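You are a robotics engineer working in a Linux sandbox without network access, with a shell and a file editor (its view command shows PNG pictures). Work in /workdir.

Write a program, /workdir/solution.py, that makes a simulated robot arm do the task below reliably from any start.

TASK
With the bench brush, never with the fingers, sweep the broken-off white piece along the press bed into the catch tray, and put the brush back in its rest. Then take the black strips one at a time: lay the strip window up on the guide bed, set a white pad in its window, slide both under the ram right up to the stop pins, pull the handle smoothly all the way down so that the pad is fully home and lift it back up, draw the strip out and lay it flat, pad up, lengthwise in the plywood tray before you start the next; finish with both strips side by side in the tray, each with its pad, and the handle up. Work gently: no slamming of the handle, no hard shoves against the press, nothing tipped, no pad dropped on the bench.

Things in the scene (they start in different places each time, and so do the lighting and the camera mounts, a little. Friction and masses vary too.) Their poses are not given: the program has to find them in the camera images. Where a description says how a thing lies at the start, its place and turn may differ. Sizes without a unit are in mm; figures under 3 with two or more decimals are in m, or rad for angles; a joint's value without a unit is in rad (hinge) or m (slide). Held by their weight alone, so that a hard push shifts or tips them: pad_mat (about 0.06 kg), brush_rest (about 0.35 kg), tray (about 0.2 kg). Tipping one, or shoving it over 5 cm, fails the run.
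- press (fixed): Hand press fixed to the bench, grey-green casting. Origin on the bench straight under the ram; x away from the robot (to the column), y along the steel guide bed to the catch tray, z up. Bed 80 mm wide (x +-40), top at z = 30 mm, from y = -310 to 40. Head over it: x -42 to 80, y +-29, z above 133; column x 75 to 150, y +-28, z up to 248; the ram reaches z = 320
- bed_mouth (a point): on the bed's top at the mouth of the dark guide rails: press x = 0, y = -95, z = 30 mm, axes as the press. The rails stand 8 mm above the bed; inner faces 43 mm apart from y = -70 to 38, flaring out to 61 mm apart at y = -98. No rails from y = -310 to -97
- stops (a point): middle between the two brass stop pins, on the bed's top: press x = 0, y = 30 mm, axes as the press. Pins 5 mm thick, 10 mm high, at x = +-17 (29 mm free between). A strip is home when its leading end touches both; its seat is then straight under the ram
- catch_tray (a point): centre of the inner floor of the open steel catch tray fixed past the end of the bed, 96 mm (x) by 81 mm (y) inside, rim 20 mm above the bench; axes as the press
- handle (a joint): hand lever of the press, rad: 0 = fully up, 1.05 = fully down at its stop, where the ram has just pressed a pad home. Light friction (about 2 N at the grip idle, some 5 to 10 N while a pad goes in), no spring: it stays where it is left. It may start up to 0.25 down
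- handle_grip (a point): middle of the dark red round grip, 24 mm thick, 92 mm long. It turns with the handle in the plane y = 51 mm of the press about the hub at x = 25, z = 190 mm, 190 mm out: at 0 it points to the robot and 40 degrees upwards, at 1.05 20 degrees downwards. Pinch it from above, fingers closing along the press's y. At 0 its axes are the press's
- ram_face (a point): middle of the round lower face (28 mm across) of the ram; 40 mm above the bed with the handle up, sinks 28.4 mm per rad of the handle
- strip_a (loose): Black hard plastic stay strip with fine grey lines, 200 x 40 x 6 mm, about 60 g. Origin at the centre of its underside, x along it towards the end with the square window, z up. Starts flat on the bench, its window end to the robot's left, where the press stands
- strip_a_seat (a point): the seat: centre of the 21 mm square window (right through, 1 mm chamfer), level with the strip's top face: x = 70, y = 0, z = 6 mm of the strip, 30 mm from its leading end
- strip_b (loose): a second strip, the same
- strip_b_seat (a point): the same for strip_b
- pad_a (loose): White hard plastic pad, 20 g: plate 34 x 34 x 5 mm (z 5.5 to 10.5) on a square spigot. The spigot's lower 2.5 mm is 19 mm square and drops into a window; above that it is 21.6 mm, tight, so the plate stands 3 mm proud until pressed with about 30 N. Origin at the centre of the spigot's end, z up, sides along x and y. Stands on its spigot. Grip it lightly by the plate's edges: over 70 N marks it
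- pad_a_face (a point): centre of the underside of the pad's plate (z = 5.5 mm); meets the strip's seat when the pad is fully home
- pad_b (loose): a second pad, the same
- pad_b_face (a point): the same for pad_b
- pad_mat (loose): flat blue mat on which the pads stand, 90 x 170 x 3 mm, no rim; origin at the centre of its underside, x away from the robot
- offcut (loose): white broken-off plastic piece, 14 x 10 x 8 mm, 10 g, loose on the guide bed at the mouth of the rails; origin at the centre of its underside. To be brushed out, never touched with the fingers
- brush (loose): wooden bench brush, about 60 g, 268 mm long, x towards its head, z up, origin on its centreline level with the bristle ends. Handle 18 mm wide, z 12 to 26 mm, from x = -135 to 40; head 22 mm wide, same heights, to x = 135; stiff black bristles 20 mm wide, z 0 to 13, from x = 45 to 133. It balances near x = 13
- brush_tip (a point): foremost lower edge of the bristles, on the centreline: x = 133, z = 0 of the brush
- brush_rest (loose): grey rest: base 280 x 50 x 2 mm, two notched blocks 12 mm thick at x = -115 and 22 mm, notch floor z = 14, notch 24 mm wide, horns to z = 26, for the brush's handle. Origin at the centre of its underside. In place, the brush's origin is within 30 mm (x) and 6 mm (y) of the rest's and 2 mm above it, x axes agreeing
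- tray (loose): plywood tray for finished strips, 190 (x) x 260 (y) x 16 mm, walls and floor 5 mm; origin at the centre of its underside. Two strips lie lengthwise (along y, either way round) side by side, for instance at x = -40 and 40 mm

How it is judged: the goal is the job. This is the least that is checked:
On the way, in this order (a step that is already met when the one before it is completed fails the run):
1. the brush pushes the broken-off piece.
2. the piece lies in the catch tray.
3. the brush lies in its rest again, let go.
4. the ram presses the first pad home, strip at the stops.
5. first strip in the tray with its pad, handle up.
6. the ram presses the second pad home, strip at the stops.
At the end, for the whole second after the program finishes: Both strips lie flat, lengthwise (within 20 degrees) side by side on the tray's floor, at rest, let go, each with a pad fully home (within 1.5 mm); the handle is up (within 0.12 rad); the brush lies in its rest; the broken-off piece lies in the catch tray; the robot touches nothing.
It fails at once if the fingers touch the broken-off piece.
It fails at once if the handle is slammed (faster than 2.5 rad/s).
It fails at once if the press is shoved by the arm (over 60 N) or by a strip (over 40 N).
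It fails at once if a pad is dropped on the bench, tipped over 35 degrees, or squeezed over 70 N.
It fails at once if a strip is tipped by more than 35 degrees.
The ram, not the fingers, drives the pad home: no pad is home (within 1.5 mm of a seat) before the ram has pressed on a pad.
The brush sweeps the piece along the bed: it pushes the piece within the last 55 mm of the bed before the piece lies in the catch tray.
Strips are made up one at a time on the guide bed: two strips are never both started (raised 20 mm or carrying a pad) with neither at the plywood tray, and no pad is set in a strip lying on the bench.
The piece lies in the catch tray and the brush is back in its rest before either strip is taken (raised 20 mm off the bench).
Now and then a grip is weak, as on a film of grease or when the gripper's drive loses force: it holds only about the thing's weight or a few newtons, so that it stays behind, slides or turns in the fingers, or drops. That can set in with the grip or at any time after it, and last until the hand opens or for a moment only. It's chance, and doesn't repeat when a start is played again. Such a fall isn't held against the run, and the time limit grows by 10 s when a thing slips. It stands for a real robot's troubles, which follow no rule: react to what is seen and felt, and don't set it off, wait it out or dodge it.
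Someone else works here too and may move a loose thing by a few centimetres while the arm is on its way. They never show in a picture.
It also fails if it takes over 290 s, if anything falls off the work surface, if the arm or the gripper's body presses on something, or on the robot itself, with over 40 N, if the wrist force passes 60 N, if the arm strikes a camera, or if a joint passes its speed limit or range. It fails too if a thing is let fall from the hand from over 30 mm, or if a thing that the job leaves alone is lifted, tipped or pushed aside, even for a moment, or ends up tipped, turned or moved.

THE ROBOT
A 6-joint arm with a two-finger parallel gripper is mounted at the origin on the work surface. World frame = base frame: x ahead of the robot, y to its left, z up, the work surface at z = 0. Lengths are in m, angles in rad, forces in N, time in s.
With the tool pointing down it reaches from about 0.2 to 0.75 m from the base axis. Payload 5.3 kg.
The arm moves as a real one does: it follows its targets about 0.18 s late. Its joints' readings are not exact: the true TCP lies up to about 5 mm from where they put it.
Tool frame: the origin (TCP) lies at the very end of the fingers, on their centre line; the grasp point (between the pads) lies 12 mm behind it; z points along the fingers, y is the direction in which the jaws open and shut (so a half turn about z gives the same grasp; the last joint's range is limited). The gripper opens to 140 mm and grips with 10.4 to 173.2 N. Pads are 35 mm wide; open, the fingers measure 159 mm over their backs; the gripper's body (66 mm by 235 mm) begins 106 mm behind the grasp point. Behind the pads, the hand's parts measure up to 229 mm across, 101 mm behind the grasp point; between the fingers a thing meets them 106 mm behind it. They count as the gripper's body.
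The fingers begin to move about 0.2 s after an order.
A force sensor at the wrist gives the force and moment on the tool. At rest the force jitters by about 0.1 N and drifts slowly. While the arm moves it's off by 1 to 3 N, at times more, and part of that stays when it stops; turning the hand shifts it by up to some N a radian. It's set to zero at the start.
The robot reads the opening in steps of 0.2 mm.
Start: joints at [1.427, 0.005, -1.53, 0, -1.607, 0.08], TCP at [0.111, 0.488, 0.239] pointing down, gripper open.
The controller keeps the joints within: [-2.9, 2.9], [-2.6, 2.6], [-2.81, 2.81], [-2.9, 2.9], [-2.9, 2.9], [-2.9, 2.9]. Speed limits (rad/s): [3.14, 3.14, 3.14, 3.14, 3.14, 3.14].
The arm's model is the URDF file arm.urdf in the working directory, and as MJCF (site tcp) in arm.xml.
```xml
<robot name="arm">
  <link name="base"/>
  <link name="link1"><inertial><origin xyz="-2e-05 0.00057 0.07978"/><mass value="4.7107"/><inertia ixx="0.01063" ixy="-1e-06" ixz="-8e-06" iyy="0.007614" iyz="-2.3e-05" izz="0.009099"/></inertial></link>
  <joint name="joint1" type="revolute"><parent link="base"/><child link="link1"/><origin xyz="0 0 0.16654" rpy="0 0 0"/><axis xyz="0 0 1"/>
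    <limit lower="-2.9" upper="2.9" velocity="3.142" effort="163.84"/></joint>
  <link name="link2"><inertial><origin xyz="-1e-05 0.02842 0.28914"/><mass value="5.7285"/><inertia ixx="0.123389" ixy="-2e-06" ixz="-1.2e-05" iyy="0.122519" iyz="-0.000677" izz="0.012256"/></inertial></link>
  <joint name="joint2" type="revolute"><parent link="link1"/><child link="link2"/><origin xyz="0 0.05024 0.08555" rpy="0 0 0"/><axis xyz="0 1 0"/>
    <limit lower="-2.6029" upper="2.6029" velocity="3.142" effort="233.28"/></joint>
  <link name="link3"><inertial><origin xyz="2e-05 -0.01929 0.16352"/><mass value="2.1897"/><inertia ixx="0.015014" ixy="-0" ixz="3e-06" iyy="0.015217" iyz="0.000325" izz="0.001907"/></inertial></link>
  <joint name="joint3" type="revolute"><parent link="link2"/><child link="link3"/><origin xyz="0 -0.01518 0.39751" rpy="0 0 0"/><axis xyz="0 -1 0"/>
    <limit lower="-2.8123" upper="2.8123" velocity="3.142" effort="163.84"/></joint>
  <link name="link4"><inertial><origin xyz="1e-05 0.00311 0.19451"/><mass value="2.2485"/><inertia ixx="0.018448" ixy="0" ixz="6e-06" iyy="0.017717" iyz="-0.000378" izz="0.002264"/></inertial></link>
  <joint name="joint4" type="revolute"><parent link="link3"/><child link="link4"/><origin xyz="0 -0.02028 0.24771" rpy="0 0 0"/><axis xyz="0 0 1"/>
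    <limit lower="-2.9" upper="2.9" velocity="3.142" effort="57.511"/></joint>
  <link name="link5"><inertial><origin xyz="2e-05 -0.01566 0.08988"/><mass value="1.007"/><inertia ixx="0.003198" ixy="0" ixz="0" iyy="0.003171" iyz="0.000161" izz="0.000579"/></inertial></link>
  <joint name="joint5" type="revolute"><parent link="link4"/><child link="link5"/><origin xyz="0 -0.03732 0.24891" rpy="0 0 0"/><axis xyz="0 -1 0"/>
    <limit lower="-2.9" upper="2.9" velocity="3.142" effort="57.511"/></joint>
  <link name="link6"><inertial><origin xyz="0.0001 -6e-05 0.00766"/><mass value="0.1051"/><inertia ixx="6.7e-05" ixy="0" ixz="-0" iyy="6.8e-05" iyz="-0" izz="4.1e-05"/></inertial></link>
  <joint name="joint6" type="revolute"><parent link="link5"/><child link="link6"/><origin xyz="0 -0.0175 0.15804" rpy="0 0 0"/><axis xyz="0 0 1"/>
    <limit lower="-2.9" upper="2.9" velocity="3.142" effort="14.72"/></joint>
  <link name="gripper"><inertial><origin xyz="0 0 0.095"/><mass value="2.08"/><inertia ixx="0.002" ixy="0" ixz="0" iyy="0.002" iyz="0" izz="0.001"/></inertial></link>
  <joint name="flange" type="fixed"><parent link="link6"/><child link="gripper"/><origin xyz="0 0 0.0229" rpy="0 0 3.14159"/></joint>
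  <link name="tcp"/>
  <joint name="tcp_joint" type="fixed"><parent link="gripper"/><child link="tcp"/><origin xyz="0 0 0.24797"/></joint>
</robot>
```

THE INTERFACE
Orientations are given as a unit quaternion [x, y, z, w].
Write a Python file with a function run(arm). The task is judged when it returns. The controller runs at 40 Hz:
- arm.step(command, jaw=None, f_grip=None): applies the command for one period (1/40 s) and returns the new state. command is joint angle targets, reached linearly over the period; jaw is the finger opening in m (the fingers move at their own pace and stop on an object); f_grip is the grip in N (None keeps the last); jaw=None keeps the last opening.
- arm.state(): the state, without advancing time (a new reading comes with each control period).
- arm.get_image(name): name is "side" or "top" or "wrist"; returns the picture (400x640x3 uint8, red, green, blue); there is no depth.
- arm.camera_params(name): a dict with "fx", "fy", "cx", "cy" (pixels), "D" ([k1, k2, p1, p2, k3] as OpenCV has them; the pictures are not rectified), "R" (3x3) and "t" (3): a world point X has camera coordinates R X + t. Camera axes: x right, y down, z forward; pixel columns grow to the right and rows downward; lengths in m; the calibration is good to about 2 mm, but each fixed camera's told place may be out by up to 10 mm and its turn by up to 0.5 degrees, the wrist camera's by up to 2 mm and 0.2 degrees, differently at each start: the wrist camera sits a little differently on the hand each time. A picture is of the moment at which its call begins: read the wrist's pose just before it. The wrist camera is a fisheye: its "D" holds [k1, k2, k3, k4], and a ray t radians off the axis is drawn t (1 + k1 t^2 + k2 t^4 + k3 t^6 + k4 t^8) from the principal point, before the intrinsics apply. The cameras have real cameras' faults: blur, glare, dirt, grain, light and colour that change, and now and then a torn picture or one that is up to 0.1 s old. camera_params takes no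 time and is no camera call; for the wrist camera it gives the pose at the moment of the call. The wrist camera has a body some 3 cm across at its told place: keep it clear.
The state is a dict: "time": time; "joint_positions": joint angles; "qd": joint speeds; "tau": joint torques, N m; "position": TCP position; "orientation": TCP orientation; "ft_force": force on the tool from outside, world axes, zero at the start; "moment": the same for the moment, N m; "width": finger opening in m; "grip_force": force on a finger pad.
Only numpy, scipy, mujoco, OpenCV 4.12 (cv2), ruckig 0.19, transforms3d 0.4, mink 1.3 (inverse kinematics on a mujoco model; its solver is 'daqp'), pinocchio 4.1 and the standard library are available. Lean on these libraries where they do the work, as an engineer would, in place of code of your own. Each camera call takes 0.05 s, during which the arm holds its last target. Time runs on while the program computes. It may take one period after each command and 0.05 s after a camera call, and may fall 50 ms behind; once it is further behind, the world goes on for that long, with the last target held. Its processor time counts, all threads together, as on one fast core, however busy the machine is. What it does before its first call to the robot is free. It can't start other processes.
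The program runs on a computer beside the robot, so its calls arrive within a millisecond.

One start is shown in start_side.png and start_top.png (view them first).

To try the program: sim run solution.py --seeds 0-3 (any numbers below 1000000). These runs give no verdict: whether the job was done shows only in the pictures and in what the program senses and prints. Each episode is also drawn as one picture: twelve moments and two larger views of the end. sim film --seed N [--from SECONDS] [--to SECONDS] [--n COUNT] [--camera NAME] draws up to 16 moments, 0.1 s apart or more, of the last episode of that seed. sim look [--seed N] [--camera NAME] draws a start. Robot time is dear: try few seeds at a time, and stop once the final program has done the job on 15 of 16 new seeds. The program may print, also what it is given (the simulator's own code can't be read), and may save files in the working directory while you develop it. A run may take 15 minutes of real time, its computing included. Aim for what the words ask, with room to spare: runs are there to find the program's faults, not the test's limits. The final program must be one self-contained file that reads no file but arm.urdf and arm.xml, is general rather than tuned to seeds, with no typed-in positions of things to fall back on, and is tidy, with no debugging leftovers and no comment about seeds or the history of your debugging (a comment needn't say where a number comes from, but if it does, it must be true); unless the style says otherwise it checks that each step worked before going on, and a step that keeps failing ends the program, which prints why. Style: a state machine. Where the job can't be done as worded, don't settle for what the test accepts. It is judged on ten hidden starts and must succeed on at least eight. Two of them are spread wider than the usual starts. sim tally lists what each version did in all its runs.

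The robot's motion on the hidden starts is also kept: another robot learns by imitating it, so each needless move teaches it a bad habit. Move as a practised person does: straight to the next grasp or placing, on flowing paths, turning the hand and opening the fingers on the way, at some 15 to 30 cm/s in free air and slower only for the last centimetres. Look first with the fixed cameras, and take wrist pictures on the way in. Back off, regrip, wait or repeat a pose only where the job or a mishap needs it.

View /workdir/start_side.png

View /workdir/start_top.png

```bash
cd /workdir; ls -la; cat arm.xml; sim --help; sim run --help; sim look --help; sim film --help; nproc; python --version
```

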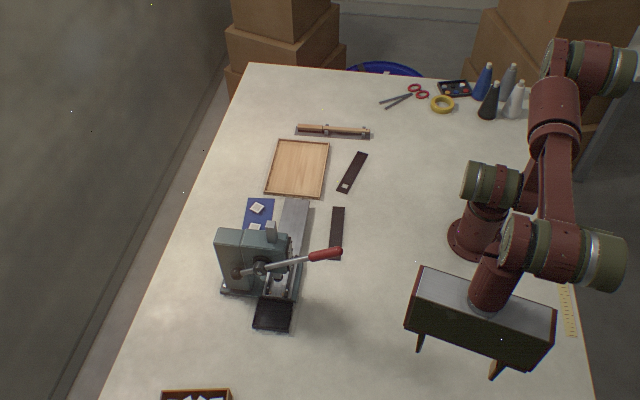

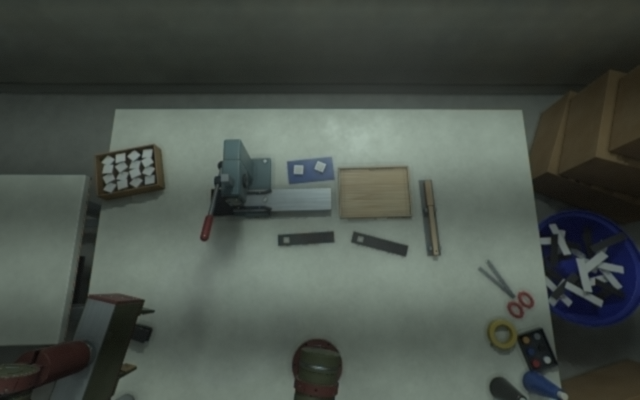

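```text
total 612
drwxr-xr-x  3 agent agent   4096 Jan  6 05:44 .
drwxr-xr-x 23 root  root    4096 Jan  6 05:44 ..
-rw-r--r--  1 agent agent   3051 Jan  1  1970 arm.urdf
-rw-r--r--  1 agent agent   2087 Jan  1  1970 arm.xml
drwxr-xr-x  2 agent agent   4096 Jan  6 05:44 pics
-rw-r--r--  1 agent agent 371483 Jan  1  1970 start_side.png
-rw-r--r--  1 agent agent 233119 Jan  1  1970 start_top.png
<mujoco model="arm">
  <compiler angle="radian" eulerseq="XYZ"/>
  <worldbody>
    <body name="link1" pos="0 0 0.16654" euler="0 0 0">
      <joint name="joint1" axis="0 0 1" range="-2.9 2.9" armature="1.57"/>
      <inertial pos="-2e-05 0.00057 0.07978" mass="4.7107" fullinertia="0.01063 0.007614 0.009099 -1e-06 -8e-06 -2.3e-05"/>
      <body name="link2" pos="0 0.05024 0.08555" euler="0 0 0">
        <joint name="joint2" axis="0 1 0" range="-2.6029 2.6029" armature="2.55"/>
        <inertial pos="-1e-05 0.02842 0.28914" mass="5.7285" fullinertia="0.123389 0.122519 0.012256 -2e-06 -1.2e-05 -0.000677"/>
        <body name="link3" pos="0 -0.01518 0.39751" euler="0 0 0">
          <joint name="joint3" axis="0 -1 0" range="-2.8123 2.8123" armature="1.23"/>
          <inertial pos="2e-05 -0.01929 0.16352" mass="2.1897" fullinertia="0.015014 0.015217 0.001907 -0 3e-06 0.000325"/>
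          <body name="link4" pos="0 -0.02028 0.24771" euler="0 0 0">
            <joint name="joint4" axis="0 0 1" range="-2.9 2.9" armature="0.925"/>
            <inertial pos="1e-05 0.00311 0.19451" mass="2.2485" fullinertia="0.018448 0.017717 0.002264 0 6e-06 -0.000378"/>
            <body name="link5" pos="0 -0.03732 0.24891" euler="0 0 0">
              <joint name="joint5" axis="0 -1 0" range="-2.9 2.9" armature="0.309"/>
              <inertial pos="2e-05 -0.01566 0.08988" mass="1.007" fullinertia="0.003198 0.003171 0.000579 0 0 0.000161"/>
              <body name="link6" pos="0 -0.0175 0.15804" euler="0 0 0">
                <joint name="joint6" axis="0 0 1" range="-2.9 2.9" armature="0.0973"/>
                <inertial pos="0.0001 -6e-05 0.00766" mass="0.1051" fullinertia="6.7e-05 6.8e-05 4.1e-05 0 -0 -0"/>
                <body name="gripper" pos="0 0 0.0229" euler="0 0 3.14159">
                  <inertial pos="0 0 0.095" mass="2.08" diaginertia="0.002 0.002 0.001"/>
                  <site name="tcp" pos="0 0 0.24797"/>
                </body>
              </body>
            </body>
          </body>
        </body>
      </body>
    </body>
  </worldbody>
</mujoco>usage: sim [-h] {run,look,film,tally} ...

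positional arguments:
  {run,look,film,tally}

options:
  -h, --help            show this help message and exit
usage: sim run [-h] [--seeds SEEDS] [--film] program

positional arguments:
  program

options:
  -h, --help     show this help message and exit
  --seeds SEEDS
  --film
usage: sim look [-h] [--seed SEED] [--camera CAMERA]

options:
  -h, --help       show this help message and exit
  --seed SEED
  --camera CAMERA
usage: sim film [-h] [--seed SEED] [--from START] [--to STOP] [--n N]
                [--camera CAMERA]

options:
  -h, --help       show this help message and exit
  --seed SEED
  --from START
  --to STOP
  --n N
  --camera CAMERA
4
Python 3.13.15
```

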